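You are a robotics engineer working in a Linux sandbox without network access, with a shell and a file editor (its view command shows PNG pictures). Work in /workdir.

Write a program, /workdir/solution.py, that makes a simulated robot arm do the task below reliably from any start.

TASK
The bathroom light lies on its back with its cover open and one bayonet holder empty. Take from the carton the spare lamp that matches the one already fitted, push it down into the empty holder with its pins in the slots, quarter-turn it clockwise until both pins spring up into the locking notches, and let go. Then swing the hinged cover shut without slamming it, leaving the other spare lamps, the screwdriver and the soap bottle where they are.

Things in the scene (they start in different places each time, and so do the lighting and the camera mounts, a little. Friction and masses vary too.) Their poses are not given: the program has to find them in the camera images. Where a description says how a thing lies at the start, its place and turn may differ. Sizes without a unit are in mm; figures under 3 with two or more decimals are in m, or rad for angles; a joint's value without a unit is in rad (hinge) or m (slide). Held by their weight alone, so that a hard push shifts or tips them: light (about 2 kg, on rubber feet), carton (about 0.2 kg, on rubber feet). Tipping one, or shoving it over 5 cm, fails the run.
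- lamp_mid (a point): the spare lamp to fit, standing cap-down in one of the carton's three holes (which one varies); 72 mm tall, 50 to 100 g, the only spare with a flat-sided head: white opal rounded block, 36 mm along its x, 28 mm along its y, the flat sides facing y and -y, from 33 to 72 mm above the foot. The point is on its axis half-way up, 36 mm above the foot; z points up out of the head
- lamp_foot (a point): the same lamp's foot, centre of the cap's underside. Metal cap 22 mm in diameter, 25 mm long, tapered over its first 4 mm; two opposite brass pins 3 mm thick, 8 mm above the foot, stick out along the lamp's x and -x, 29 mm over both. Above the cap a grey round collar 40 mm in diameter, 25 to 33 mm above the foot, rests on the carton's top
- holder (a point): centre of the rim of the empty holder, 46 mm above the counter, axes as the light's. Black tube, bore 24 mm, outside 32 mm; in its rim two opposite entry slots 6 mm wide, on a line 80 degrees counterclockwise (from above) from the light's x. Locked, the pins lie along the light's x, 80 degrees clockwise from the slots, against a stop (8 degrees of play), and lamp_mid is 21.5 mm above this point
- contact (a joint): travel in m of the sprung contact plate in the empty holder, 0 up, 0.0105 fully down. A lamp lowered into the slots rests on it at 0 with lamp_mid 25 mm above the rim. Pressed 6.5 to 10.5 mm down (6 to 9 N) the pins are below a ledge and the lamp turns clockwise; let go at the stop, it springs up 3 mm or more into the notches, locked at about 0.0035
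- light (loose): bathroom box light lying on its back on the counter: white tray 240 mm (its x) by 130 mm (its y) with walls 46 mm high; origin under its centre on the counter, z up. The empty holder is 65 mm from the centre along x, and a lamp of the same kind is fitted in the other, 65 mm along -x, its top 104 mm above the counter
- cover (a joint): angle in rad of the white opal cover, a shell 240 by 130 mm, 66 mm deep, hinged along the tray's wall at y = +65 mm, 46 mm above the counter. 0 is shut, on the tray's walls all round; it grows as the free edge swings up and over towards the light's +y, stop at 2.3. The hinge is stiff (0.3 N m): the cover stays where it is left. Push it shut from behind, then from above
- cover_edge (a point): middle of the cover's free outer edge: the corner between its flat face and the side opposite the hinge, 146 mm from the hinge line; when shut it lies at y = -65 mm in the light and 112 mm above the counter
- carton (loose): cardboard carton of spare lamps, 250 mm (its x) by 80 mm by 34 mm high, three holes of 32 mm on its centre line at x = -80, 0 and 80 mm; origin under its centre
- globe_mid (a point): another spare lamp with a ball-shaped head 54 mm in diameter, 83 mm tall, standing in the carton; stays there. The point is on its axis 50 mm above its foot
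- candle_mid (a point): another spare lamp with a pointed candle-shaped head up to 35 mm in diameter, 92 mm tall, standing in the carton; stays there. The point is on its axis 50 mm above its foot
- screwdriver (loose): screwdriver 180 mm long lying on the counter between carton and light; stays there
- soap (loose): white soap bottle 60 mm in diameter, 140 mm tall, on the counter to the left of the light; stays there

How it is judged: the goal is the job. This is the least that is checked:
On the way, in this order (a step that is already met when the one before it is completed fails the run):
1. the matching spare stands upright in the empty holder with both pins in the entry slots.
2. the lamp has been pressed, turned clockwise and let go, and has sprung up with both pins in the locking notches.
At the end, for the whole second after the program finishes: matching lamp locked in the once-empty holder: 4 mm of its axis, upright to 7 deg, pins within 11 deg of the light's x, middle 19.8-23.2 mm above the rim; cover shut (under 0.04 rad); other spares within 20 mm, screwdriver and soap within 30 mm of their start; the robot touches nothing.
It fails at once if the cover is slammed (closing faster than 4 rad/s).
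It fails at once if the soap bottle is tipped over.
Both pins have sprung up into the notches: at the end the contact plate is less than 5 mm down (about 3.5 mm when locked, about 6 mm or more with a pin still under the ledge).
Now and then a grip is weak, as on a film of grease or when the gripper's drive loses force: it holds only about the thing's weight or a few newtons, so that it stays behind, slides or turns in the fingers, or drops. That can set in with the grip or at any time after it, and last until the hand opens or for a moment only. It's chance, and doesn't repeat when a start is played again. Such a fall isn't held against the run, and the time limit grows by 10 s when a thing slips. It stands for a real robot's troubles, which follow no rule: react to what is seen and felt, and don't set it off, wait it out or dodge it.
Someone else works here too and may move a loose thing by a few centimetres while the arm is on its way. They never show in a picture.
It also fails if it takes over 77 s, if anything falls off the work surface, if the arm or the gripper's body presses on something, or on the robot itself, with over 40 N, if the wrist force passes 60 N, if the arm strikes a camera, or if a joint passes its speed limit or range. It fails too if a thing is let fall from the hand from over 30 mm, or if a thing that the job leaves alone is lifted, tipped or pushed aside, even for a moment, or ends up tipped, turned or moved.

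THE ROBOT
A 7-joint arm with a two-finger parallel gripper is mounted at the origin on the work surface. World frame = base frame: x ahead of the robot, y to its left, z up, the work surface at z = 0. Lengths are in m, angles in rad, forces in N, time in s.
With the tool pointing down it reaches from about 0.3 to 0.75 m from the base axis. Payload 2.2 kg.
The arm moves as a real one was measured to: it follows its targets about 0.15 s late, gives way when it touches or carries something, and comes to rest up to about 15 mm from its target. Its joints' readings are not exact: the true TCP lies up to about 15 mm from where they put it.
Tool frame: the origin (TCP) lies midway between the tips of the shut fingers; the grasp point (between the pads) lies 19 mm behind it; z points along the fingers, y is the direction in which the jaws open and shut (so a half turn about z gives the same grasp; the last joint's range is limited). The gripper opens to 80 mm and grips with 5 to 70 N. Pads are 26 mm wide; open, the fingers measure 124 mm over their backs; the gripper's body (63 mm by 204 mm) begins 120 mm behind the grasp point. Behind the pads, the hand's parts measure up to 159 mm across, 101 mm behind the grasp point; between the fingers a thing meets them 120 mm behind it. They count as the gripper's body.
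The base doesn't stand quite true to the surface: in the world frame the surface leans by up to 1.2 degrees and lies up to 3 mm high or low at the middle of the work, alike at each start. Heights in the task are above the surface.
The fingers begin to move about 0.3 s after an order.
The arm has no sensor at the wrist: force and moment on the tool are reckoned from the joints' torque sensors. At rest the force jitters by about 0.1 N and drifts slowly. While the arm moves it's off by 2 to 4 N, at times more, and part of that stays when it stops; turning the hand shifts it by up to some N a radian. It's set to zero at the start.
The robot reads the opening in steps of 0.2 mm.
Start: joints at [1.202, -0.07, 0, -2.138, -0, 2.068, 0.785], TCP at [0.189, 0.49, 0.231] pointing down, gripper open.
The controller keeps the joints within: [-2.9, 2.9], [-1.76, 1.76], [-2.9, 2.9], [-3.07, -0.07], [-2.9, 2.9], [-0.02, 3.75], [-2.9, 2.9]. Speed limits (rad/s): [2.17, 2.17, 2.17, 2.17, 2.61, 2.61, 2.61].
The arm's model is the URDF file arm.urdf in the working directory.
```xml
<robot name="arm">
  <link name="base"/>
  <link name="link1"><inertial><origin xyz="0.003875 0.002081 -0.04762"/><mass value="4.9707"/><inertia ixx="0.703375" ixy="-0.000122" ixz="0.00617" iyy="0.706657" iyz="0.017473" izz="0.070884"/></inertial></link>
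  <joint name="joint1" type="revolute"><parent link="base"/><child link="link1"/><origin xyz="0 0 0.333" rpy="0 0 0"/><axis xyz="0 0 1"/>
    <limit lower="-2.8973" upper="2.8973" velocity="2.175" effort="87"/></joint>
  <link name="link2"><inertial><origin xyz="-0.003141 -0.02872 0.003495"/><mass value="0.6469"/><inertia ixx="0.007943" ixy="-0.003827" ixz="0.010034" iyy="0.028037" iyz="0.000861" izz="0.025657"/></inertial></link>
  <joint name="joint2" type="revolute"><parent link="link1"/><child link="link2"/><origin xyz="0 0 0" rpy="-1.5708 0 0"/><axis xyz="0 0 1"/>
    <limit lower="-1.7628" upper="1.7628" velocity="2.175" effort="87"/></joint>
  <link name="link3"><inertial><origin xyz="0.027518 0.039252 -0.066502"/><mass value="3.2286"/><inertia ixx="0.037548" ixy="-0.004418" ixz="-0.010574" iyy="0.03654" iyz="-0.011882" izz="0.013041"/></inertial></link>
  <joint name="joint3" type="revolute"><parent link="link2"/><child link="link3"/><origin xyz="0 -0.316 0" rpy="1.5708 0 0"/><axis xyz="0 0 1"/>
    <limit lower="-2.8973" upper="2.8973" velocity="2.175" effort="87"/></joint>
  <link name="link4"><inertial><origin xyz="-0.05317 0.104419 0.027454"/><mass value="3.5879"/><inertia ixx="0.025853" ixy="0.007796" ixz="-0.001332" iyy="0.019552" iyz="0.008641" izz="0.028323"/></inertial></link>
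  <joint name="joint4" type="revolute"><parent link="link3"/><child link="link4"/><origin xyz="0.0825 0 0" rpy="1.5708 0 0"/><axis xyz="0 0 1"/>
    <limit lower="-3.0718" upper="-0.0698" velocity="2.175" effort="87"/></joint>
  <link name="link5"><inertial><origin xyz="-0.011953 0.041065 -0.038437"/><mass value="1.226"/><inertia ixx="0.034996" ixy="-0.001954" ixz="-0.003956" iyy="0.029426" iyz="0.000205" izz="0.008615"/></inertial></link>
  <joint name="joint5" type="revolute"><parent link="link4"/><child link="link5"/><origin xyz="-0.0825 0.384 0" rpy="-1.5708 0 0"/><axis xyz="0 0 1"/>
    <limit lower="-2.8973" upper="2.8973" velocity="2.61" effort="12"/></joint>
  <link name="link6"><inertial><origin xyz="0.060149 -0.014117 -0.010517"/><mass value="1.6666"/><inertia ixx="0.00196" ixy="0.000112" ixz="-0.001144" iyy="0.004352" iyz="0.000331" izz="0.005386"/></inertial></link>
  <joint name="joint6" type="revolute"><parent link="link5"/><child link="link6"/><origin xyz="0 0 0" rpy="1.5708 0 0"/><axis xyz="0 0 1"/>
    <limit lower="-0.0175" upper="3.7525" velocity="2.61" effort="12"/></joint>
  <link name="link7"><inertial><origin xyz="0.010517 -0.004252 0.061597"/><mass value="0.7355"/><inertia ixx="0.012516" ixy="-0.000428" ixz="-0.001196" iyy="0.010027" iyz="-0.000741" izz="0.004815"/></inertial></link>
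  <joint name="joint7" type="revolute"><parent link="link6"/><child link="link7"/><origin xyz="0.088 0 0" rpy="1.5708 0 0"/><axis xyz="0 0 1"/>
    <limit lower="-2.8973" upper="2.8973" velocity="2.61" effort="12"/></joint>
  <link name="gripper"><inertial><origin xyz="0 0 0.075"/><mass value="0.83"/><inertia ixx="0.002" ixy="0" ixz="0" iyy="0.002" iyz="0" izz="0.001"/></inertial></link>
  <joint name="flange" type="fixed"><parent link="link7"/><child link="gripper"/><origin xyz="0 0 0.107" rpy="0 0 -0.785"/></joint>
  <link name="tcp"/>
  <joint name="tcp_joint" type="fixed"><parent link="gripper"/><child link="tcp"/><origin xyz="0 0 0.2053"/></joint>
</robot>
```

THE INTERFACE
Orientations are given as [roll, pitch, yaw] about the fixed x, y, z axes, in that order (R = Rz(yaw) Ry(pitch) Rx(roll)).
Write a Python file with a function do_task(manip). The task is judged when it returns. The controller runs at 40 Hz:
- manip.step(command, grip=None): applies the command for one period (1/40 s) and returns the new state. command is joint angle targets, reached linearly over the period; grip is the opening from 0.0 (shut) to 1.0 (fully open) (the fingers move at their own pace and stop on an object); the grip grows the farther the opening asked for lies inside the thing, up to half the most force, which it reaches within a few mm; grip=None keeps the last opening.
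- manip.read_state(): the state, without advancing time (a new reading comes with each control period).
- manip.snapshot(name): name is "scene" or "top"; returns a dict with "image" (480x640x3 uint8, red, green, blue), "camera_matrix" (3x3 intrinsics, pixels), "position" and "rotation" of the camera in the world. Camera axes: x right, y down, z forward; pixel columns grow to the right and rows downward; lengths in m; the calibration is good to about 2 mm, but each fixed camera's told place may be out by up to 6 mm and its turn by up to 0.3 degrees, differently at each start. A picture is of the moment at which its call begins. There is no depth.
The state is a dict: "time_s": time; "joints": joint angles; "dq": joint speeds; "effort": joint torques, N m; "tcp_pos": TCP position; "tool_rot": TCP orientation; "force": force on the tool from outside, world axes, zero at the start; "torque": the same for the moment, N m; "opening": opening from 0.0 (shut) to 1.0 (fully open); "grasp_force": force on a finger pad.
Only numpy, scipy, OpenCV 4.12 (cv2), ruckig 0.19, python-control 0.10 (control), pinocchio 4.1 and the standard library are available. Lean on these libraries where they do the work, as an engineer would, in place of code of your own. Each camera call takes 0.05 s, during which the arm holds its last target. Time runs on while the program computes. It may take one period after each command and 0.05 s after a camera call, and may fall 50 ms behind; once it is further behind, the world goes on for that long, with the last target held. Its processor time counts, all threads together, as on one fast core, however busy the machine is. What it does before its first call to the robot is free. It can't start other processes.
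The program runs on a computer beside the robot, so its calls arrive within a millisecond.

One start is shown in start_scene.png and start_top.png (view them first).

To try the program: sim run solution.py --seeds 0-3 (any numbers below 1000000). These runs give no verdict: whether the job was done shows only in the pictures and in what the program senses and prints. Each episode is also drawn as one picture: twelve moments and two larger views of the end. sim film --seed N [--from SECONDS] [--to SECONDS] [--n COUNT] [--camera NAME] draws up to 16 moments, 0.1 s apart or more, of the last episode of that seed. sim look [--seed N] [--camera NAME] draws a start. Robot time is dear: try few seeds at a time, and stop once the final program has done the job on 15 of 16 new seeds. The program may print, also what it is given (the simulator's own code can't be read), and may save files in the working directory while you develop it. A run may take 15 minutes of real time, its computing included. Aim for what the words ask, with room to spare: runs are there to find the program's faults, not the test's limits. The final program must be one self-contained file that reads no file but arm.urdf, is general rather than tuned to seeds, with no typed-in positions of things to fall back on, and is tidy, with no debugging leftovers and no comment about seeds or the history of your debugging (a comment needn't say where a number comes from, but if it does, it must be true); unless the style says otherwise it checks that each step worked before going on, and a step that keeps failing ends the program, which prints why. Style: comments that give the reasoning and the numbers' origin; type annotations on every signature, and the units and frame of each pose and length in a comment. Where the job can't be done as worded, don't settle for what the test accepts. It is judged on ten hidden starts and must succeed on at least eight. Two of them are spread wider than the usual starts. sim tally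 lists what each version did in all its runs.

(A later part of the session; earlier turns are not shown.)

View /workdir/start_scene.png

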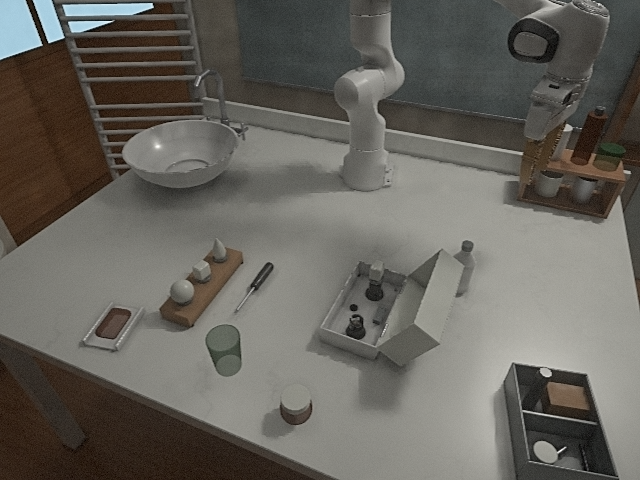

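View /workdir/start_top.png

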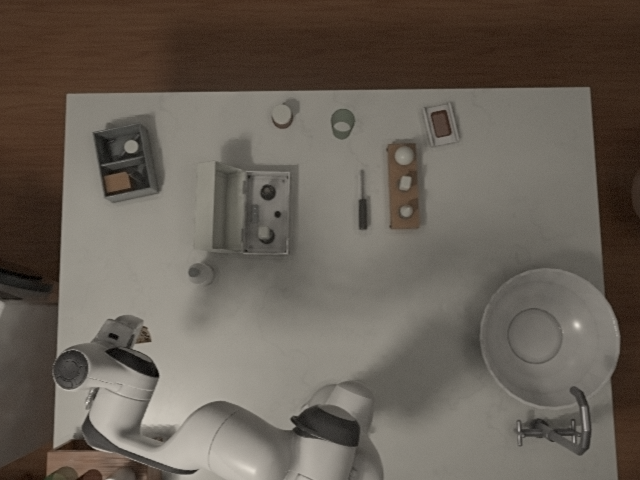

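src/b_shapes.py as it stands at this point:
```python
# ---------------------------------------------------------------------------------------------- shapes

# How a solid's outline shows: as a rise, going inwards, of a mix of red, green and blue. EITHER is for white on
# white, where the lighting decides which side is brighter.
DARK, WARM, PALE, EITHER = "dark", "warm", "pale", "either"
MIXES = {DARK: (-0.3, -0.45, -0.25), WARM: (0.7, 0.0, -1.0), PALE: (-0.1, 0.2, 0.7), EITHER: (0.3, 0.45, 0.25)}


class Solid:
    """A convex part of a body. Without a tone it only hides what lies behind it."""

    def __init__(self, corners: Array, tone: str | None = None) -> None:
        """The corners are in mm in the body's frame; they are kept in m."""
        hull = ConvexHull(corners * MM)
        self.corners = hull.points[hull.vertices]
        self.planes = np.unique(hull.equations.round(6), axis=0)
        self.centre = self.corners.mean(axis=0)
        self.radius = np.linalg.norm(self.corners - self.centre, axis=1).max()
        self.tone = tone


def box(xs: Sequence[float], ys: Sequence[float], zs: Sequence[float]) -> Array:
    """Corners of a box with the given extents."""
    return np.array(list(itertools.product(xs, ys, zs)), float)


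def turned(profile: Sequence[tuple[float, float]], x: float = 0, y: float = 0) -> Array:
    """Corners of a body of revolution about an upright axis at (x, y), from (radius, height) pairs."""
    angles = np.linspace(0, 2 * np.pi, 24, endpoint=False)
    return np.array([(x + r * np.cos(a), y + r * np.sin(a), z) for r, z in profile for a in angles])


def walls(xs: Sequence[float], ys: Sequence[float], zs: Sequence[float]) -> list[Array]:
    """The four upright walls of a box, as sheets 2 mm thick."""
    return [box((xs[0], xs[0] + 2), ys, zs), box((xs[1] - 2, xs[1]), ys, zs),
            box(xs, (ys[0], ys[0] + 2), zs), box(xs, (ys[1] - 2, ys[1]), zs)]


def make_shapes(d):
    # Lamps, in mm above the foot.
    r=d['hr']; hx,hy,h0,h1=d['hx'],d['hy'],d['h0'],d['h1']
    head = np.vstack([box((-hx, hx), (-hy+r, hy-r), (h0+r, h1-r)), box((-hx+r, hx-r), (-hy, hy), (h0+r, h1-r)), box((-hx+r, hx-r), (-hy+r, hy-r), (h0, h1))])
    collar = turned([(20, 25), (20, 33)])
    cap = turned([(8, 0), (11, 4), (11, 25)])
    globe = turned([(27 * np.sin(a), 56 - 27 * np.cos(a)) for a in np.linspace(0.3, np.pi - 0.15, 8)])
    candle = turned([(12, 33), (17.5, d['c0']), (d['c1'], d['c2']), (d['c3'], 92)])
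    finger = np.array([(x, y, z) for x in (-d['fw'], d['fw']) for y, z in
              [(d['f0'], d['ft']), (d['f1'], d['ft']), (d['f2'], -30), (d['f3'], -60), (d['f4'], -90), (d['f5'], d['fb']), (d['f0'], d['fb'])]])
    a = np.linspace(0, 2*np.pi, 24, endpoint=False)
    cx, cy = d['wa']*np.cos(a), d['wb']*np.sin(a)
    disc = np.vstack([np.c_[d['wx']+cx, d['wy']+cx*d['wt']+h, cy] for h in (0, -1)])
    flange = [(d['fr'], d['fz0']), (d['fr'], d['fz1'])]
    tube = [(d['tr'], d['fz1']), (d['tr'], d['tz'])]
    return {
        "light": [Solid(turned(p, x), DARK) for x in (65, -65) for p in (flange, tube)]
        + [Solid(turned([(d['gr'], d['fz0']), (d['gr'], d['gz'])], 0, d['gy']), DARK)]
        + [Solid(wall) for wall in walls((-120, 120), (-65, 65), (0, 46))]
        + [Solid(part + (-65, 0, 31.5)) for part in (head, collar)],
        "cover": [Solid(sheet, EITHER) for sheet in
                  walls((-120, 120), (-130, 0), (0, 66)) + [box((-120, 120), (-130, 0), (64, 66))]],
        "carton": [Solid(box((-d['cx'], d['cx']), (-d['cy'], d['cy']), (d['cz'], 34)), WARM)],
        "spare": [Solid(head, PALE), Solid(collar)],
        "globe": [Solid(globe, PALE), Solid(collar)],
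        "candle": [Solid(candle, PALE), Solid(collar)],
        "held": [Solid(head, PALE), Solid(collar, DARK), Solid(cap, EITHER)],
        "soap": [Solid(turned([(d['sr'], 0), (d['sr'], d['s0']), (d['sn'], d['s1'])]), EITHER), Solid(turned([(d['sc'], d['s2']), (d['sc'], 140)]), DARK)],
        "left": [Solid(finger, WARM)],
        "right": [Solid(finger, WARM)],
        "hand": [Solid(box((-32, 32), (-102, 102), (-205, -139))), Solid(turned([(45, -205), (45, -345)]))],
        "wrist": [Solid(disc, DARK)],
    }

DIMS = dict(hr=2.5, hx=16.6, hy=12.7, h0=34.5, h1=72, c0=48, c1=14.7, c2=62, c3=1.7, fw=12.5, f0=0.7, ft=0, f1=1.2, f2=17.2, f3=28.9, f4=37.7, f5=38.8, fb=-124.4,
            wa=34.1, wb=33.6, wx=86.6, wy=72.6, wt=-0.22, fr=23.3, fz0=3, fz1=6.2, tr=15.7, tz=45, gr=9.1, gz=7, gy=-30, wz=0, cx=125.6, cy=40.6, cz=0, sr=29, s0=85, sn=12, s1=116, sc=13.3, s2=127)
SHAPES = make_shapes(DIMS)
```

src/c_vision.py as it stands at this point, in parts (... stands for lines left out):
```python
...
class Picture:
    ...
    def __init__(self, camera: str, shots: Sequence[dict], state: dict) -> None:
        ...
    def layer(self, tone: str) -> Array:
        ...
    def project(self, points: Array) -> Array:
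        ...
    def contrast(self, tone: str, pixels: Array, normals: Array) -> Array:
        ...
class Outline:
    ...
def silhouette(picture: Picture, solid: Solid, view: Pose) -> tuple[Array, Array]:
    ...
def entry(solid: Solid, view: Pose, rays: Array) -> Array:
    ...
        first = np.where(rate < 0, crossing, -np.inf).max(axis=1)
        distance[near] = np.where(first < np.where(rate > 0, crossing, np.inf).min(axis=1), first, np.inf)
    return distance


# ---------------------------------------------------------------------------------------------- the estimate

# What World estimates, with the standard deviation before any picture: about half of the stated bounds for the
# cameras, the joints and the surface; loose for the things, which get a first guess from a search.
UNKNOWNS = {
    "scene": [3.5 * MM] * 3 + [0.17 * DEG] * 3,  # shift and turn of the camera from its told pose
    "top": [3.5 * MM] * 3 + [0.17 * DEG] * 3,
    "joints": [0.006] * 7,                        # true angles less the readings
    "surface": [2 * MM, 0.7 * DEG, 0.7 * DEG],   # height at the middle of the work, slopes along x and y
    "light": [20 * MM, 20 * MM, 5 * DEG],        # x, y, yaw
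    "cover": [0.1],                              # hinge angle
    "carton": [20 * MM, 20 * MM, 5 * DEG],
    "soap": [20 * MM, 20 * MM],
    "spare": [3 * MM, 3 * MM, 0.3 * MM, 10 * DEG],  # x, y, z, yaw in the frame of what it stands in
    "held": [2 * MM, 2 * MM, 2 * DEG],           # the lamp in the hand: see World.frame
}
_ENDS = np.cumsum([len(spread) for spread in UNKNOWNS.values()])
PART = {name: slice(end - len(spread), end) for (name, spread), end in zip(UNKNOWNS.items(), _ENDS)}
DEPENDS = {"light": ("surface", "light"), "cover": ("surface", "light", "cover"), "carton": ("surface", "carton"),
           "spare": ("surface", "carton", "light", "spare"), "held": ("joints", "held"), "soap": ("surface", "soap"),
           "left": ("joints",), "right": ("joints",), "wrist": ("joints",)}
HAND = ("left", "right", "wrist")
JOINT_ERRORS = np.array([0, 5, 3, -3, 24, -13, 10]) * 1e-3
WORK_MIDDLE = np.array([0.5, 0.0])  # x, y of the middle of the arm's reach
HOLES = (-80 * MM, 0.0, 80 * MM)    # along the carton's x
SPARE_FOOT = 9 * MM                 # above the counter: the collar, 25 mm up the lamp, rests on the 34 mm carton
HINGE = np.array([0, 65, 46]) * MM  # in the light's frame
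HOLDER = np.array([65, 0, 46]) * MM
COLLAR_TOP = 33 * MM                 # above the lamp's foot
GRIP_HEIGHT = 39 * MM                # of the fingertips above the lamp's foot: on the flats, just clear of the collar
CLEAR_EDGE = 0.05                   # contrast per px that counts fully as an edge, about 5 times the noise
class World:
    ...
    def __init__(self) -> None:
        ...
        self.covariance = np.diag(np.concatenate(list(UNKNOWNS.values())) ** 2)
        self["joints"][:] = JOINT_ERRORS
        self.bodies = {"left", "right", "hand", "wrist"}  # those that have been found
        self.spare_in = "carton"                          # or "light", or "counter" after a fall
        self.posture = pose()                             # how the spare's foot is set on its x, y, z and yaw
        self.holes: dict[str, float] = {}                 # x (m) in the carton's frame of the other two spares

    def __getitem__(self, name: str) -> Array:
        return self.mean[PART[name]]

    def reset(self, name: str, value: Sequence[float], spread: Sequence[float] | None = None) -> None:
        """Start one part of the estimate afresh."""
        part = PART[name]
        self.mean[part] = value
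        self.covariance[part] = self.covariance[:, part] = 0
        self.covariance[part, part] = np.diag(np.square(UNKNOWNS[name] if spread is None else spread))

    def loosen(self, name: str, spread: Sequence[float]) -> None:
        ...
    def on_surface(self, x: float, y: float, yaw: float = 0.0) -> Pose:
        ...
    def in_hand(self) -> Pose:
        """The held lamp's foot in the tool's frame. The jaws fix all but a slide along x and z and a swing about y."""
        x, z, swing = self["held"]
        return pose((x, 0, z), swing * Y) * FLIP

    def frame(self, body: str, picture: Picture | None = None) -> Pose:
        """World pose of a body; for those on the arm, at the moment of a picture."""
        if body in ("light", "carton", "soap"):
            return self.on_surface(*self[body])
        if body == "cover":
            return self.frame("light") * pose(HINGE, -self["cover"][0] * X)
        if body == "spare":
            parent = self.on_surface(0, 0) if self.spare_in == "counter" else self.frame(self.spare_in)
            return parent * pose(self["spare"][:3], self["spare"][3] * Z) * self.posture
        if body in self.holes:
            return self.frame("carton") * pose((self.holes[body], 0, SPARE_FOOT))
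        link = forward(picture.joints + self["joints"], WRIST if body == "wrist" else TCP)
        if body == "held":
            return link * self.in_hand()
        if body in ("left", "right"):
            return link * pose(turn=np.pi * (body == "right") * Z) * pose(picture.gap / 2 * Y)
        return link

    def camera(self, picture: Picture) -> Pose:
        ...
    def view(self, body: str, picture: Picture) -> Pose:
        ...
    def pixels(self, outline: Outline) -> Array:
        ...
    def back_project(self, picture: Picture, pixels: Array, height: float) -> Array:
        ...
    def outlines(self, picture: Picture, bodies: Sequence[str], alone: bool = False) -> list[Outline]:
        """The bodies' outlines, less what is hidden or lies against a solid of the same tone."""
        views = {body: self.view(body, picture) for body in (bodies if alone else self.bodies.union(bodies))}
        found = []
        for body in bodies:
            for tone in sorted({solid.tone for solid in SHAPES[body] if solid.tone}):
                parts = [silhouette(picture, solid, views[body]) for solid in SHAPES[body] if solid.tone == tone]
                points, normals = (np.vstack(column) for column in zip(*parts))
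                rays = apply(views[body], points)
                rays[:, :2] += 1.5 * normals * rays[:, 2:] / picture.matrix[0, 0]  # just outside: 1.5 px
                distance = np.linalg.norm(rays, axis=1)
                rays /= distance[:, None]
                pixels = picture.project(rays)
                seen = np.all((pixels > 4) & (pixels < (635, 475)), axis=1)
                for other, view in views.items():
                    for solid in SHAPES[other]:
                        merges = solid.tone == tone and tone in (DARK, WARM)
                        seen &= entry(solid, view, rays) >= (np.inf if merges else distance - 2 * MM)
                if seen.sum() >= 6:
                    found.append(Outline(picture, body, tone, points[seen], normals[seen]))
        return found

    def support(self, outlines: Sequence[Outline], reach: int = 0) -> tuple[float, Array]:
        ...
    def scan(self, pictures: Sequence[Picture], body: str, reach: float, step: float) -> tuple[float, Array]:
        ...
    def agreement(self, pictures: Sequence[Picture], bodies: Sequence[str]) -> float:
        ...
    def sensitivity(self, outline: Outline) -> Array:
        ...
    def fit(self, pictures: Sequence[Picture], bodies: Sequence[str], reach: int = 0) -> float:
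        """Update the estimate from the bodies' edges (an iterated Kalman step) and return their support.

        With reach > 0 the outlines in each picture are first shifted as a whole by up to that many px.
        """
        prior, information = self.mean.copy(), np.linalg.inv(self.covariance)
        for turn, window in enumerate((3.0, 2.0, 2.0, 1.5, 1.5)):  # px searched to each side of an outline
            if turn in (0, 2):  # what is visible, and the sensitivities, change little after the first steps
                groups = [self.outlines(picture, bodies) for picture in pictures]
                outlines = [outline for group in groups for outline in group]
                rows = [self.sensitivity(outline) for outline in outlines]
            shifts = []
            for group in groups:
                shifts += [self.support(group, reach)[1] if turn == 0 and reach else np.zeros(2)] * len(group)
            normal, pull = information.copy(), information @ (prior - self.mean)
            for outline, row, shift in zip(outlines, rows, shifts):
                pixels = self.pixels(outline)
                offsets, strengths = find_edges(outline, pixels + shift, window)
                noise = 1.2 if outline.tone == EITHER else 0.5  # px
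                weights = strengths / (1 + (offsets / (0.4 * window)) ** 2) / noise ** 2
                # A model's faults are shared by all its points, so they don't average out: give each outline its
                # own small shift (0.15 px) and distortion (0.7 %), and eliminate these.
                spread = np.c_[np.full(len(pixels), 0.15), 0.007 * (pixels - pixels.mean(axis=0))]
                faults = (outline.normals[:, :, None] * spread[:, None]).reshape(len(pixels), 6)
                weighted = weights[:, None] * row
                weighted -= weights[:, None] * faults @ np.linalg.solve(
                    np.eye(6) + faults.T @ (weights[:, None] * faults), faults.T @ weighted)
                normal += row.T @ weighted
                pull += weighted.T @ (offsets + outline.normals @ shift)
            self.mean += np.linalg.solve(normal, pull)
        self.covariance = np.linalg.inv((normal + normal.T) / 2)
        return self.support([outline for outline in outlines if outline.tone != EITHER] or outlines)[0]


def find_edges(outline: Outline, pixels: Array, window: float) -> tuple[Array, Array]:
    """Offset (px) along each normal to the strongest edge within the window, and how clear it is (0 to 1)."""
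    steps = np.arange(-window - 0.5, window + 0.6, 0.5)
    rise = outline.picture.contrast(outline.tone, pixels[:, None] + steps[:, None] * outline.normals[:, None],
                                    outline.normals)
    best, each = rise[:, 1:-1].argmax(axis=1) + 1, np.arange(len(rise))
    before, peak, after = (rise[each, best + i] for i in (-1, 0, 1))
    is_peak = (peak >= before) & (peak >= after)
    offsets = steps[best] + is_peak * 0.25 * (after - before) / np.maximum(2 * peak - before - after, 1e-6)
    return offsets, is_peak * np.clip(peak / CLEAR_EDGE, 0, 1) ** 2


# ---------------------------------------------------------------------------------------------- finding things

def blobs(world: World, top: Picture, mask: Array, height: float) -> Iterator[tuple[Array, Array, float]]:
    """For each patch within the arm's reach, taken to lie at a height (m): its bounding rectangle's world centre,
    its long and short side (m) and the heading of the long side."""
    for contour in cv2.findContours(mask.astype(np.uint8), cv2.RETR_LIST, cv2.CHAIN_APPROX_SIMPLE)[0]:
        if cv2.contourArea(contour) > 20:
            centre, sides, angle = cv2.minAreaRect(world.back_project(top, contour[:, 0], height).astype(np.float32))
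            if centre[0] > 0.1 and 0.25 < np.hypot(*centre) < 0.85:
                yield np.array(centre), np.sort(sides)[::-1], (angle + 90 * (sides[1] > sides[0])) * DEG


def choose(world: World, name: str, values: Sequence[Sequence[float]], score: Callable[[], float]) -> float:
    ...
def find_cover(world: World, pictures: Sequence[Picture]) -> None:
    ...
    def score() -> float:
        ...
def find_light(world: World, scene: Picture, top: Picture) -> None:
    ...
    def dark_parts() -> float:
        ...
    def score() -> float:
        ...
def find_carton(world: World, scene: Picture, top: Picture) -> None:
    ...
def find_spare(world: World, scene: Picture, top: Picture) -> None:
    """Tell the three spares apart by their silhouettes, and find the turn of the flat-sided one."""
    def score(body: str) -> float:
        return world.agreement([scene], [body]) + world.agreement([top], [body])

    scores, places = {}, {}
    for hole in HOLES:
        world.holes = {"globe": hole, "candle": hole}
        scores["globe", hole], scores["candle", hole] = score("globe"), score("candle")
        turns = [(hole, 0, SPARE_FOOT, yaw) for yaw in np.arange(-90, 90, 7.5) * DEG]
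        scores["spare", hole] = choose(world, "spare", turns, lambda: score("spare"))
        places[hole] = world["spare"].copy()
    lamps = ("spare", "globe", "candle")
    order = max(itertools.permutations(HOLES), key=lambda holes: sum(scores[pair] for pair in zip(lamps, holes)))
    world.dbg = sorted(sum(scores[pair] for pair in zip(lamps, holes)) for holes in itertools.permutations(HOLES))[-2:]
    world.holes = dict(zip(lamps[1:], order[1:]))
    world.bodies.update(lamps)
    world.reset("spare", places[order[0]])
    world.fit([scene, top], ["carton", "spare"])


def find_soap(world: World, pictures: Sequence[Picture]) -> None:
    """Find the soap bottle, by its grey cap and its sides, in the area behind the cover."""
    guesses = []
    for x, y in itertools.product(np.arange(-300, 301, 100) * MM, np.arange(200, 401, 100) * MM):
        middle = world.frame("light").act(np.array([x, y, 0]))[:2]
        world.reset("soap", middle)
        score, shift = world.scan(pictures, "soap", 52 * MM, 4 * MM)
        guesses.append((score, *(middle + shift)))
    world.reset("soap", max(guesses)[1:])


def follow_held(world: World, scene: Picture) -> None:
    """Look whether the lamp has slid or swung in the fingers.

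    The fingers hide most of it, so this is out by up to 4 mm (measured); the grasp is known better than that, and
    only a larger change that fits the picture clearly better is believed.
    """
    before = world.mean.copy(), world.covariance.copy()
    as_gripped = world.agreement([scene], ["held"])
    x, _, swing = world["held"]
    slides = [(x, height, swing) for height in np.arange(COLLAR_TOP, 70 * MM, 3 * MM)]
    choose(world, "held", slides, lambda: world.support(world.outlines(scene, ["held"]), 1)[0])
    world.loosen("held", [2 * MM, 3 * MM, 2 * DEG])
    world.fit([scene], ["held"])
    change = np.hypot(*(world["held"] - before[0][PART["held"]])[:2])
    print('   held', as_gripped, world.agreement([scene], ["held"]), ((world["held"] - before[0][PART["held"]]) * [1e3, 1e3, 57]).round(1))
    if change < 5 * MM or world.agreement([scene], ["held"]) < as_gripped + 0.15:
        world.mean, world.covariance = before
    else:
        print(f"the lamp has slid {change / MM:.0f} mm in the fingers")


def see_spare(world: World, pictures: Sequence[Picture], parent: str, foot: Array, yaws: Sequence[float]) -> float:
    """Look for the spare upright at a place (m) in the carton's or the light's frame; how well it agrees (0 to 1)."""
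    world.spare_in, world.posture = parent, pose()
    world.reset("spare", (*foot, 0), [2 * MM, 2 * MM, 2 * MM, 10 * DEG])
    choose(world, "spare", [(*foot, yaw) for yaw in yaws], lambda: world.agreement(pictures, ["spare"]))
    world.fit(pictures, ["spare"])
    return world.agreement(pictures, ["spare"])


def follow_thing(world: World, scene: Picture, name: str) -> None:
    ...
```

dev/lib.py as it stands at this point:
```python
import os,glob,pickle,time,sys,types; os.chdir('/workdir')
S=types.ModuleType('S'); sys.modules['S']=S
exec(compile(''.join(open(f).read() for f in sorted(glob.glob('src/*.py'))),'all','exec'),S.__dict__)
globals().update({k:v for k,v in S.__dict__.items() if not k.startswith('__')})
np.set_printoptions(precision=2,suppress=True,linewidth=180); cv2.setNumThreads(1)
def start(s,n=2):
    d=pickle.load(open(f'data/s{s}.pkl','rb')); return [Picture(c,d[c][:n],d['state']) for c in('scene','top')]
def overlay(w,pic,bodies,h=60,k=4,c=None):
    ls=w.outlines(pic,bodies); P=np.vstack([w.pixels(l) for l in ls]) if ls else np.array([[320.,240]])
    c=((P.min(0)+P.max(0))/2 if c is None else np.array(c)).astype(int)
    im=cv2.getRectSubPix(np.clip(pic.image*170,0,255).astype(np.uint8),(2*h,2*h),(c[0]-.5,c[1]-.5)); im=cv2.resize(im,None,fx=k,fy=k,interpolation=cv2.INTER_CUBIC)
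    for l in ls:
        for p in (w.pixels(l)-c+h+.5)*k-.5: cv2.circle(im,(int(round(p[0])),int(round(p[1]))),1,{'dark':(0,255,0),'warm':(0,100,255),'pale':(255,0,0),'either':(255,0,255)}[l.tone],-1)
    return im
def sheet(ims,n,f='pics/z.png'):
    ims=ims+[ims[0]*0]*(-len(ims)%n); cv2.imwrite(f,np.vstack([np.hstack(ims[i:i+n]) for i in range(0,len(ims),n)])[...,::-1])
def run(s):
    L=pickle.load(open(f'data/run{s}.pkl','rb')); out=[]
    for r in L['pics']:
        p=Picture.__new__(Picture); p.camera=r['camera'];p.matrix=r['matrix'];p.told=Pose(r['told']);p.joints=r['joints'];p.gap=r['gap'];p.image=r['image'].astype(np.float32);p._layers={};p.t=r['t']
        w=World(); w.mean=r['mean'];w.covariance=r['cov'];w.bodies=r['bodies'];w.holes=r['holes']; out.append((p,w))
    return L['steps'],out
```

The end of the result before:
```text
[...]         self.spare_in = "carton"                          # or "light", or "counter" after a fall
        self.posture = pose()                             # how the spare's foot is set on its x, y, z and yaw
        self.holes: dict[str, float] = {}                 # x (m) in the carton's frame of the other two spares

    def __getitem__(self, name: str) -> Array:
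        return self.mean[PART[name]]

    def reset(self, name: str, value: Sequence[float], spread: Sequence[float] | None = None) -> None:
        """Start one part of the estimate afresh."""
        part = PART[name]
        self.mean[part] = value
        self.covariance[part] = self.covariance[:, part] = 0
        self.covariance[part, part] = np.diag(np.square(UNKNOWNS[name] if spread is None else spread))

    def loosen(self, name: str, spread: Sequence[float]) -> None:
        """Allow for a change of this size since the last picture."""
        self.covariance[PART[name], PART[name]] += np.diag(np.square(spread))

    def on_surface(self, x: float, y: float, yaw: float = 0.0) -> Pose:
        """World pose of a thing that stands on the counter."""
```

```bash
cd /workdir; cp -r src src_v1; python3 - <<'E'
s=open('src/b_shapes.py').read()
s=s[:s.index('def make_shapes')]
s=s.replace('''# How a solid's outline shows: as a rise, going inwards, of a mix of red, green and blue. EITHER is for white on
# white, where the lighting decides which side is brighter.''','''# How a solid's outline shows: as a step in a mix of red, green and blue. DARK and WARM rise going inwards. For PALE
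# (a lamp's head) and EITHER (white on white) the lighting decides which side is brighter, so the sign is ignored.''')
s=s.replace('''    return np.array(list(itertools.product(xs, ys, zs)), float)''','''    return np.array(list(itertools.product(xs, ys, zs)), float)''').replace('"""Corners of a box with the given extents."""','"""Every combination of the coordinates: with two of each, the corners of a box."""')
s=s.replace('''from (radius, height) pairs."""''','''from (radius, height) pairs; mm."""''')
a=s.index('def walls')
s=s[:a]+'''def walls(xs: Sequence[float], ys: Sequence[float], zs: Sequence[float]) -> list[Array]:
    """The four upright walls of a box with these extents (mm), as sheets 2 mm thick."""
    return [box((xs[0], xs[0] + 2), ys, zs), box((xs[1] - 2, xs[1]), ys, zs),
            box(xs, (ys[0], ys[0] + 2), zs), box(xs, (ys[1] - 2, ys[1]), zs)]


def make_shapes() -> dict[str, list[Solid]]:
    """Each body's solids, in mm in its own frame.

    The sizes with decimals, and those the description lacks, were measured by fitting to recorded pictures: they are
    where the edges appear, which for a lamp's head is about 1.3 mm inside its stated size.
    """
    head = np.vstack([box((-16.6, 16.6), (-10.2, 10.2), (37, 69.5)), box((-14.1, 14.1), (-12.7, 12.7), (37, 69.5)),
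                      box((-14.1, 14.1), (-10.2, 10.2), (34.5, 72))])
    collar = turned([(20, 25), (20, 33)])
    lamp = [Solid(head, PALE), Solid(collar, DARK), Solid(turned([(8, 0), (11, 4), (11, 25)]), EITHER)]
    globe = turned([(27 * np.sin(a), 56 - 27 * np.cos(a)) for a in np.linspace(0.3, np.pi - 0.15, 8)])
    flange, tube = [(23.3, 3), (23.3, 6.2)], [(15.7, 6.2), (15.7, 45)]  # of a holder
    # A finger is a wedge; its frame is the tool's, shifted to its pad.
    profile = [(0.7, 0), (1.2, 0), (17.2, -30), (28.9, -60), (37.7, -90), (38.8, -124.4), (0.7, -124.4)]
    finger = [Solid(np.array([(x, y, z) for x in (-12.5, 12.5) for y, z in profile]), WARM)]
    # The dark, sloping cap on link 6, which the top camera sees when the arm hides the fingers from it.
    across, along, depth = turned([(33.9, 0), (33.9, -1)]).T
    return {
        "light": [Solid(turned(part, x), DARK) for x in (65, -65) for part in (flange, tube)]
        + [Solid(turned([(9.1, 3), (9.1, 7)], 0, -30), DARK)]  # a black grommet in the tray's floor
        + [Solid(wall) for wall in walls((-120, 120), (-65, 65), (0, 46))]
        + [Solid(part + (-65, 0, 31.5)) for part in (head, collar)],  # the lamp that is already fitted
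        "cover": [Solid(sheet, EITHER)  # about the hinge, shut
                  for sheet in walls((-120, 120), (-130, 0), (0, 66)) + [box((-120, 120), (-130, 0), (64, 66))]],
        "carton": [Solid(box((-125.6, 125.6), (-40.6, 40.6), (0, 34)), WARM)],
        "soap": [Solid(turned([(29, 0), (29, 85), (12, 116)]), EITHER), Solid(turned([(13.3, 127), (13.3, 140)]), DARK)],
        "globe": [Solid(globe, PALE), Solid(collar)],
        "candle": [Solid(turned([(12, 33), (17.5, 48), (14.7, 62), (1.7, 92)]), PALE), Solid(collar)],
        "spare": [Solid(head, PALE), Solid(collar)],  # the matching lamp with its cap in the carton or the holder,
        "held": lamp,                                 # in the hand,
        "fallen": lamp,                               # or loose
        "left": finger,
        "right": finger,
        "hand": [Solid(box((-32, 32), (-102, 102), (-205, -139))), Solid(turned([(45, -205), (45, -345)]))],
        "wrist": [Solid(np.c_[86.6 + across, 72.6 - 0.22 * across + depth, along], DARK)],
    }


SHAPES = make_shapes()

# The scene's fixed geometry, in m.
HOLES = (-80 * MM, 0.0, 80 * MM)     # along the carton's x
CARTON_TOP = 34 * MM
SPARE_FOOT = 9 * MM                  # above the counter: the collar, 25 mm up the lamp, rests on the carton
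HINGE = np.array([0, 65, 46]) * MM   # in the light's frame
HOLDER = np.array([65, 0, 46]) * MM  # centre of the empty holder's rim, in the light's frame
COLLAR_TOP = 33 * MM                 # above the lamp's foot
GRIP_HEIGHT = 39 * MM                # of the fingertips above the foot: on the flats, and clear of the collar
# Heights of the lamp's foot above the holder's rim: pins resting on the rim, lamp resting on the contact plate,
# locked, and pressed fully down.
ON_PINS, ON_PLATE, LOCKED, PRESSED = -6.5 * MM, -11 * MM, -14.5 * MM, -21.5 * MM
SLOT_TURN, STOP_TURN = 80 * DEG, -8 * DEG  # of the pins, counterclockwise from the light's x


def lying(half_width: float, roll: float) -> Pose:
    """The foot of a lamp that rests on its collar and on the top edge of a side a half width (m) from its axis,
    in a frame on the floor under the collar's upper edge whose x points to the head. Roll (rad) picks that side."""
    dip = np.arctan2(20 * MM - half_width, 39 * MM)
    return pose(turn=(np.pi / 2 + dip) * Y) * pose((-20 * MM, 0, -COLLAR_TOP), roll * Z)


# How a fallen lamp can lie, and the width (m) across which the jaws then grip it.
POSTURES = [(lying(14 * MM, np.pi / 2), 36 * MM), (lying(18 * MM, 0), 28 * MM)]


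'''
open('src/b_shapes.py','w').write(s)

s=open('src/c_vision.py').read()
a=s.index("# What World estimates"); b=s.index("    def __getitem__")
s=s[:a]+'''# What World estimates, with the standard deviation (m, rad) before any picture: somewhat over half of the stated
# bounds for the cameras and the surface, and loose for the things, which get a first guess from a search.
UNKNOWNS = {
    "scene": [3.5 * MM] * 3 + [0.17 * DEG] * 3,     # the camera's shift and turn from its told pose, world axes
    "top": [3.5 * MM] * 3 + [0.17 * DEG] * 3,
    "joints": [0.006] * 7,                          # true angles less the readings
    "surface": [2 * MM, 0.7 * DEG, 0.7 * DEG],      # height at the middle of the work, slopes along x and y
    "light": [20 * MM, 20 * MM, 5 * DEG],           # world x, y, yaw
    "cover": [0.1],                                 # hinge angle
    "carton": [20 * MM, 20 * MM, 5 * DEG],          # world x, y, yaw
    "soap": [20 * MM, 20 * MM],                     # world x, y
    "spare": [3 * MM, 3 * MM, 0.3 * MM, 10 * DEG],  # x, y, z, yaw in the frame of what it rests in
    "held": [0.7 * MM, 0.7 * MM, DEG],              # see World.in_hand
}
ENDS = np.cumsum([len(spread) for spread in UNKNOWNS.values()])
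PART = {name: slice(end - len(spread), end) for (name, spread), end in zip(UNKNOWNS.items(), ENDS)}
# The unknowns that move each body that gets fitted.
DEPENDS = {"light": ("surface", "light"), "cover": ("surface", "light", "cover"), "carton": ("surface", "carton"),
           "spare": ("surface", "carton", "light", "spare"), "fallen": ("surface", "spare"),
           "held": ("joints", "held"), "left": ("joints",), "right": ("joints",), "wrist": ("joints",)}
ON_ARM = {"left", "right", "hand", "wrist", "held"}

JOINT_ERRORS = np.array([1, 8, 2, -2, 26, -12, 12]) * 1e-3  # rad; a first guess, from this filter's earlier results
WORK_MIDDLE = np.array([0.5, 0.0])  # world x, y of the middle of the arm's reach
CLEAR_EDGE = 0.05                   # a step that counts fully as an edge, in counter brightnesses per px


class World:
    """The estimate of where everything is, and of the cameras' and joints' errors."""

    def __init__(self) -> None:
        self.mean = np.zeros(ENDS[-1])
        self.covariance = np.diag(np.concatenate(list(UNKNOWNS.values())) ** 2)
        self["joints"][:] = JOINT_ERRORS
        self.bodies = ON_ARM - {"held"}    # those whose place is known
        self.holes: dict[str, float] = {}  # x (m) in the carton's frame of the two other spares
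        self.spare_in = "carton"           # or "light"
        self.posture = pose()              # of a fallen lamp: its foot's pose from its x, y, z and yaw
        self.roll = 0.0                    # rad; a quarter turn when the jaws are on the lamp's narrow sides

'''+s[b:]
s=s.replace("return pose((x, 0, z), swing * Y) * FLIP","return pose((x, 0, z), swing * Y) * FLIP * pose(turn=self.roll * Z)")
s=s.replace('''        if body == "spare":
            parent = self.on_surface(0, 0) if self.spare_in == "counter" else self.frame(self.spare_in)
            return parent * pose(self["spare"][:3], self["spare"][3] * Z) * self.posture''','''        if body == "spare":
            return self.frame(self.spare_in) * pose(self["spare"][:3], self["spare"][3] * Z)
        if body == "fallen":
            x, y, z, yaw = self["spare"]
            return self.on_surface(x, y, yaw) * pose(z * Z) * self.posture''')
s=s.replace('''    def reset(self''','''    def save(self) -> tuple[Array, Array]:
        """A copy of the estimate, to go back to."""
        return self.mean.copy(), self.covariance.copy()

    def restore(self, saved: tuple[Array, Array]) -> None:
        """Go back to a saved estimate."""
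        self.mean[:], self.covariance[:] = saved

    def reset(self''')
s=s.replace('''        """The bodies' outlines, less what is hidden or lies against a solid of the same tone."""''','''        """The bodies' outlines, less what is hidden or lies against a solid of the same tone.

        With alone, the other bodies are ignored.
        """''')
s=s.replace('''def find_edges(''','''    def clearance(self, points: Array) -> Array:
        """For each world point (m), a lower bound on its distance (m) from the counter and the known things on it."""
        room = apply(self.on_surface(0, 0).inverse(), points)[:, 2]
        for body in self.bodies - ON_ARM - {"spare", "fallen"}:
            local = apply(self.frame(body).inverse(), points)
            for solid in SHAPES[body]:
                near = np.linalg.norm(local - solid.centre, axis=1) < solid.radius + 0.1
                outside = (local[near] @ solid.planes[:, :3].T + solid.planes[:, 3]).max(axis=1)
                room[near] = np.minimum(room[near], outside)
        return room


def find_edges(''').replace('''or outlines)[0]


    def clearance''','''or outlines)[0]

    def clearance''')
s=s.replace("    world.dbg = sorted(sum(scores[pair] for pair in zip(lamps, holes)) for holes in itertools.permutations(HOLES))[-2:]\n","")
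s=s.replace('''    world.fit([scene, top], ["carton", "spare"])
''','''    world.fit([scene, top], ["carton", "spare"])
    if world.agreement([scene, top], ["spare"]) < 0.4:
        raise Failure("no spare in the carton has a flat-sided head")
''')
s=s[:s.index("def follow_held")]+'''def find_standing(world: World, pictures: Sequence[Picture], parent: str, feet: Sequence[Array]) -> float:
    """Look for the spare upright with its foot at one of some points (m) in the carton's or the light's frame.
    Returns how well the pictures agree (0 to 1)."""
    world.spare_in = parent
    world.reset("spare", np.zeros(4), [2 * MM, 2 * MM, 2 * MM, 10 * DEG])
    guesses = [(*foot, yaw) for foot in feet for yaw in np.arange(-90, 90, 7.5) * DEG]
    choose(world, "spare", guesses, lambda: world.agreement(pictures, ["spare"]))
    world.fit(pictures, ["spare"])
    return min(world.agreement([picture], ["spare"]) for picture in pictures)


def changes(world: World, top: Picture, first: Picture, places: dict[str, Pose]) -> Iterator[Array]:
    """World x, y of the three spots that differ most from the first picture from above.

    The things may since have been moved from their first places (world poses), so a pixel counts only if it also
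    differs from the first picture shifted along with each of them.
    """
    corners = np.array([[0.1, 0, 0.02], [-0.1, 0.05, 0.02], [-0.1, -0.05, 0.02]])  # any three points, m
    versions, now = [first.image], cv2.GaussianBlur(top.image, (0, 0), 1.0)
    for name, place in places.items():
        pairs = [top.project(apply(world.camera(top).actInv(frame), corners)).astype(np.float32)
                 for frame in (place, world.frame(name))]
        versions.append(cv2.warpAffine(first.image, cv2.getAffineTransform(*pairs), (640, 480)))
    change = np.min([np.abs(now - cv2.GaussianBlur(image, (0, 0), 1.0))[..., 1] for image in versions], axis=0)
    change = cv2.GaussianBlur(change, (0, 0), 4.0)
    rows, columns = np.nonzero(change == cv2.dilate(change, np.ones((21, 21))))
    spots = world.back_project(top, np.c_[columns, rows][np.argsort(-change[rows, columns])], 0.02)
    return itertools.islice((spot for spot in spots if within_reach(spot)), 3)


def find_fallen(world: World, pictures: Sequence[Picture], spots: Iterator[Array]) -> float | None:
    """Look for the spare lying near some world x, y. Returns the width (m) to grip it by, or None."""
    before, results = world.save(), []
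    for spot, (posture, width) in itertools.product(spots, POSTURES):
        world.posture, guesses = posture, []
        for yaw in np.arange(0, 360, 15) * DEG:
            world.reset("spare", (*spot, 0, yaw))
            score, shift = world.scan(pictures, "fallen", 21 * MM, 3 * MM)
            guesses.append((score, *(spot + shift), 0, yaw))
        world.reset("spare", max(guesses)[1:], [4 * MM, 4 * MM, 2 * MM, 10 * DEG])
        world.fit(pictures, ["fallen"])
        results.append((world.agreement(pictures, ["fallen"]), posture, width, world.save()))
        world.restore(before)
    if not results:
        return None
    agreement, world.posture, width, estimate = max(results, key=lambda result: result[0])
    world.dbg = [round(r[0], 2) for r in results]
    if agreement < 0.35:
        return None
    world.restore(estimate)
    return width


def follow_hand(world: World, scene: Picture, top: Picture) -> None:
    """Correct the joints' errors: the wrist's cap from above, and the fingers from the front."""
    world.loosen("joints", [0.0005] * 7)  # for what constant errors don't explain
    before = world.save()
    if world.fit([top], ["wrist"], 10) < 0.85:  # tilted out of sight, or over something dark
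        world.restore(before)
    before = world.save()
    if world.fit([scene], ["left", "right"], 6) < 0.35:
        world.restore(before)


def follow_thing(world: World, scene: Picture, name: str) -> None:
    """Look again at the light or the carton, which someone may have moved by a few cm."""
    bodies = ["light", "cover"] if name == "light" else ["carton"]
    before, place = world.save(), world[name].copy()
    world.loosen(name, UNKNOWNS[name])
    reach = 28  # px, over 50 mm
    choose(world, name, place + np.outer([0, -5, 5, -10, 10, -15, 15], (0, 0, DEG)),
           lambda: world.support(world.outlines(scene, bodies), reach)[0])
    if world.fit([scene], bodies, reach) < 0.3:
        raise Failure(f"the {name} is no longer to be seen")
    shift = np.hypot(*(world[name] - place)[:2])
    if shift < 2.5 * MM and abs(world[name][2] - place[2]) < 1.5 * DEG:
        world.restore(before)  # not moved: keep what both cameras saw
    else:
        print(f"the {name} has moved by {shift / MM:.0f} mm")


def follow_held(world: World, scene: Picture) -> None:
    """Look whether the lamp has slid or swung in the fingers.

    The fingers hide most of it, so this is out by up to 4 mm (measured). The grasp is known better than that, and
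    only a larger change that fits the picture clearly better is believed.
    """
    before, gripped, as_gripped = world.save(), world["held"].copy(), world.agreement([scene], ["held"])
    slides = [(gripped[0], height, gripped[2]) for height in np.arange(COLLAR_TOP, 70 * MM, 3 * MM)]
    choose(world, "held", slides, lambda: world.support(world.outlines(scene, ["held"]), 1)[0])
    world.loosen("held", [2 * MM, 3 * MM, 2 * DEG])
    world.fit([scene], ["held"])
    slide = np.hypot(*(world["held"] - gripped)[:2])
    if slide < 5 * MM or world.agreement([scene], ["held"]) < as_gripped + 0.15:
        world.restore(before)
    else:
        print(f"the lamp has slid {slide / MM:.0f} mm in the fingers")


'''
s=s.replace('''def blobs(''','''def within_reach(spot: Array) -> bool:
    """Whether a world x, y lies ahead of the base and within, or just beyond, the arm's reach."""
    return spot[0] > 0.1 and 0.25 < np.hypot(*spot) < 0.85


def blobs(''').replace("if centre[0] > 0.1 and 0.25 < np.hypot(*centre) < 0.85:","if within_reach(np.array(centre)):")
s=s.replace('''    world.reset("soap", max(guesses)[1:])
''','''    world.reset("soap", max(guesses)[1:])
    world.bodies.add("soap")
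''')
open('src/c_vision.py','w').write(s)
s=open('dev/lib.py').read()
s=s.replace("w.holes=r['holes'];","w.holes=r['holes']; w.__dict__.update({k:(Pose(v) if k=='posture' else v) for k,v in r.get('extra',{}).items()});")
open('dev/lib.py','w').write(s)
E
cat > dev/t9.py <<'E'
from lib import *
ims=[]
for s in sys.argv[1:]:
    _,P=run('d'+s); w=P[2][1]; first=P[1][0]; places={n:w.frame(n) for n in('light','carton')}; hole=w['spare'][:3].copy()
    k=[i for i,(p,_) in enumerate(P) if i>2 and abs(p.joints[0]-1.2)<.03][0]
    sc,tp=P[k][0],P[k+1][0]; w=P[k][1]; w.bodies-={'spare','held'}
    for n in places: follow_thing(w,sc,n)
    b=w.save(); a1=find_standing(w,[sc,tp],'carton',[hole]); w.restore(b); a2=find_standing(w,[sc,tp],'light',[HOLDER+h*Z for h in(LOCKED,ON_PINS)]); w.restore(b)
    t=time.process_time(); sp=list(changes(w,tp,first,places)); r=find_fallen(w,[sc,tp],sp); print(s,round(a1,2),round(a2,2),np.array(sp).ravel(),r,w.dbg,w['spare']*[1e3,1e3,1e3,57.3],time.process_time()-t)
    ims+=[overlay(w,p,['fallen'],h=26,k=6) for p in (sc,tp)]
sheet(ims,6)
for s in (2,3,4,6,7,8,9,10,11,12):
    _,P=run(s); k=[i for i,(p,w) in enumerate(P) if p.camera=='top'][-1]; w=P[k+1][1]; w.bodies.discard('spare')
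    if s==4: continue
    a=find_standing(w,[P[k-1][0],P[k][0]],'light',[HOLDER+LOCKED*Z]); w=P[2][1]; w.bodies.discard('spare'); print(s,round(a,2),round(find_standing(w,[P[0][0],P[1][0]],'carton',[w['spare'][:3].copy()]),2),round(find_standing(w,[P[0][0],P[1][0]],'light',[HOLDER+h*Z for h in(LOCKED,ON_PINS)]),2))
E
OMP_NUM_THREADS=1 python3 dev/t9.py 5 6 7 8 9 10
```

View /workdir/pics/z.png

```text
5 0.12 0.32 [ 0.38 -0.2   0.52 -0.11  0.2   0.54] 0.028 [0.34, 0.37, 0.28, 0.28, 0.04, 0.03] [ 378.56 -201.89    0.04  263.57] 0.4309393269999999
6 0.11 0.16 [ 0.59 -0.22  0.55  0.01  0.19  0.56] 0.028 [0.35, 0.19, 0.36, 0.43, 0.12, 0.02] [558.7   10.63  -1.16  20.15] 0.425625331
7 0.1 0.16 [ 0.59 -0.17  0.6   0.09  0.2   0.55] 0.036000000000000004 [0.6, 0.17, 0.51, 0.47, 0.1, 0.11] [ 579.83 -173.88   -0.19  264.74] 0.4502706390000002
8 0.09 0.2 [ 0.55 -0.36  0.72  0.05  0.2   0.55] 0.028 [0.39, 0.43, 0.43, 0.44, 0.1, 0.04] [704.03  49.93  -1.67 106.03] 0.4483107880000001
9 0.11 0.21 [ 0.72  0.05  0.22  0.53  0.49 -0.3 ] None [0.29, 0.24, 0.12, 0.03, 0.24, 0.32] [-80.42   1.32   7.92 -57.21] 0.4577806689999999
10 0.02 0.22 [ 0.56 -0.42  0.75 -0.11  0.21  0.54] 0.036000000000000004 [0.49, 0.17, 0.43, 0.36, 0.08, 0.03] [ 562.98 -415.68    0.57  268.62] 0.4226099860000003
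2 0.67 0.65 0.15
3 0.54 0.44 0.21
6 0.69 0.67 0.16
7 0.56 0.69 0.17
8 0.65 0.42 0.16
9 0.6 0.56 0.18
10 0.45 0.81 0.23
11 0.69 0.64 0.19
12 0.7 0.43 0.13
```

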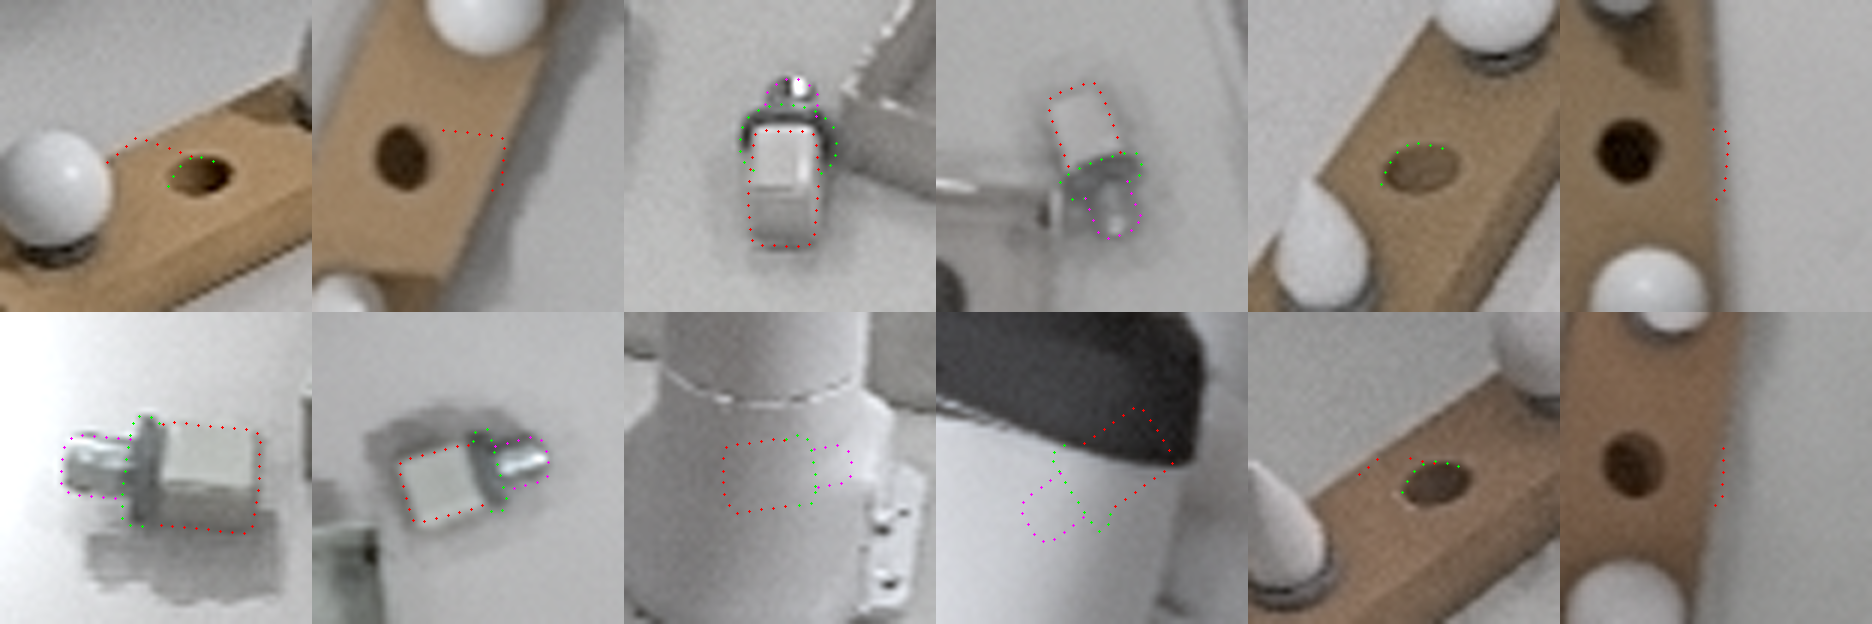

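```bash
cd /workdir; python3 - <<'E'
s=open('src/c_vision.py').read()
s=s.replace('''    return itertools.islice((spot for spot in spots if within_reach(spot)), 3)
''','''    carton, hand = world.frame("carton"), forward(top.joints).translation[:2]
    for spot in spots:  # the emptied hole and the hand differ too
        on_carton = np.all(np.abs(carton.actInv(np.append(spot, 0))[:2]) < (125 * MM, 40 * MM))
        if within_reach(spot) and not on_carton and np.linalg.norm(spot - hand) > 0.2:
            yield spot
''').replace('"""World x, y of the three spots that differ most from the first picture from above.','"""World x, y of the spots that differ from the first picture from above, the most different first.')
a=s.index("def find_fallen"); b=s.index("def follow_hand")
s=s[:a]+'''def find_fallen(world: World, pictures: Sequence[Picture], spots: Iterator[Array]) -> bool:
    """Look for the spare lying near one of the first few spots (world x, y)."""
    before, results = world.save(), []
    for spot, posture in itertools.product(itertools.islice(spots, 4), POSTURES.values()):
        world.posture, guesses = posture, []
        for yaw in np.arange(0, 360, 15) * DEG:
            world.reset("spare", (*spot, 0, yaw))
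            score, shift = world.scan(pictures, "fallen", 21 * MM, 3 * MM)
            guesses.append((score, *(spot + shift), 0, yaw))
        world.reset("spare", max(guesses)[1:], [4 * MM, 4 * MM, 2 * MM, 10 * DEG])
        world.fit(pictures, ["fallen"])
        results.append((world.agreement(pictures, ["fallen"]), posture, world.save()))
        world.restore(before)
    agreement, world.posture, estimate = max(results, key=lambda result: result[0], default=(0, pose(), before))
    world.dbg = [round(r[0], 2) for r in results]
    world.restore(estimate)
    return agreement > 0.33


'''+s[b:]
s=s.replace('''    return min(world.agreement([picture], ["spare"]) for picture in pictures)''','''    return world.agreement(pictures, ["spare"])''')
open('src/c_vision.py','w').write(s)
s=open('src/b_shapes.py').read()
s=s.replace('''# How a fallen lamp can lie, and the width (m) across which the jaws then grip it.
POSTURES = [(lying(14 * MM, np.pi / 2), 36 * MM), (lying(18 * MM, 0), 28 * MM)]''','''POSTURES = {"flat side down": lying(14 * MM, np.pi / 2), "narrow side down": lying(18 * MM, 0)}''')
open('src/b_shapes.py','w').write(s)
E
sed -i 's/sp=list(changes(w,tp,first,places)); r=find_fallen(w,\[sc,tp\],sp)/sp=list(changes(w,tp,first,places))[:4]; r=find_fallen(w,[sc,tp],iter(sp))/' dev/t9.py; OMP_NUM_THREADS=1 python3 dev/t9.py 5 6 7 8 9 10
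```

View /workdir/pics/z.png

```text
5 0.24 0.33 [ 0.52 -0.11  0.63 -0.15  0.2   0.73  0.28  0.27] True [0.28, 0.28, 0.36, 0.44, 0.04, 0.06, 0.03, 0.04] [ 623.84 -127.77   -2.23   44.28] 0.55473917
6 0.22 0.21 [0.55 0.01 0.17 0.78 0.16 0.73 0.14 0.24] True [0.36, 0.43, 0.08, 0.02, 0.08, 0.04, 0.01, 0.02] [558.7   10.63  -1.16  20.15] 0.5428419160000002
7 0.23 0.19 [0.6  0.09 0.11 0.79 0.2  0.77 0.46 0.16] True [0.51, 0.47, 0.14, 0.18, 0.05, 0.0, 0.16, 0.21] [610.84 101.03   2.81 148.88] 0.5020035690000002
8 0.23 0.3 [0.72 0.05 0.42 0.25 0.46 0.14 0.62 0.15] True [0.43, 0.44, 0.19, 0.28, 0.26, 0.35, 0.31, 0.22] [704.03  49.93  -1.67 106.03] 0.5176932779999999
9 0.27 0.23 [ 0.72  0.05  0.77  0.18  0.51 -0.38  0.54  0.05] True [0.29, 0.24, 0.16, 0.12, 0.14, 0.29, 0.36, 0.42] [537.22  66.54   2.34   9.83] 0.5355042779999999
10 0.2 0.22 [ 0.75 -0.11  0.16  0.72  0.17  0.78  0.43 -0.4 ] True [0.43, 0.36, 0.07, 0.04, 0.04, 0.06, 0.62, 0.45] [ 452.37 -393.48    0.22  262.33] 0.5014015880000002
2 0.71 0.77 0.21
3 0.58 0.64 0.27
6 0.76 0.79 0.21
7 0.59 0.78 0.18
8 0.69 0.55 0.25
9 0.69 0.72 0.32
10 0.54 0.87 0.24
11 0.74 0.74 0.22
12 0.73 0.6 0.2
```

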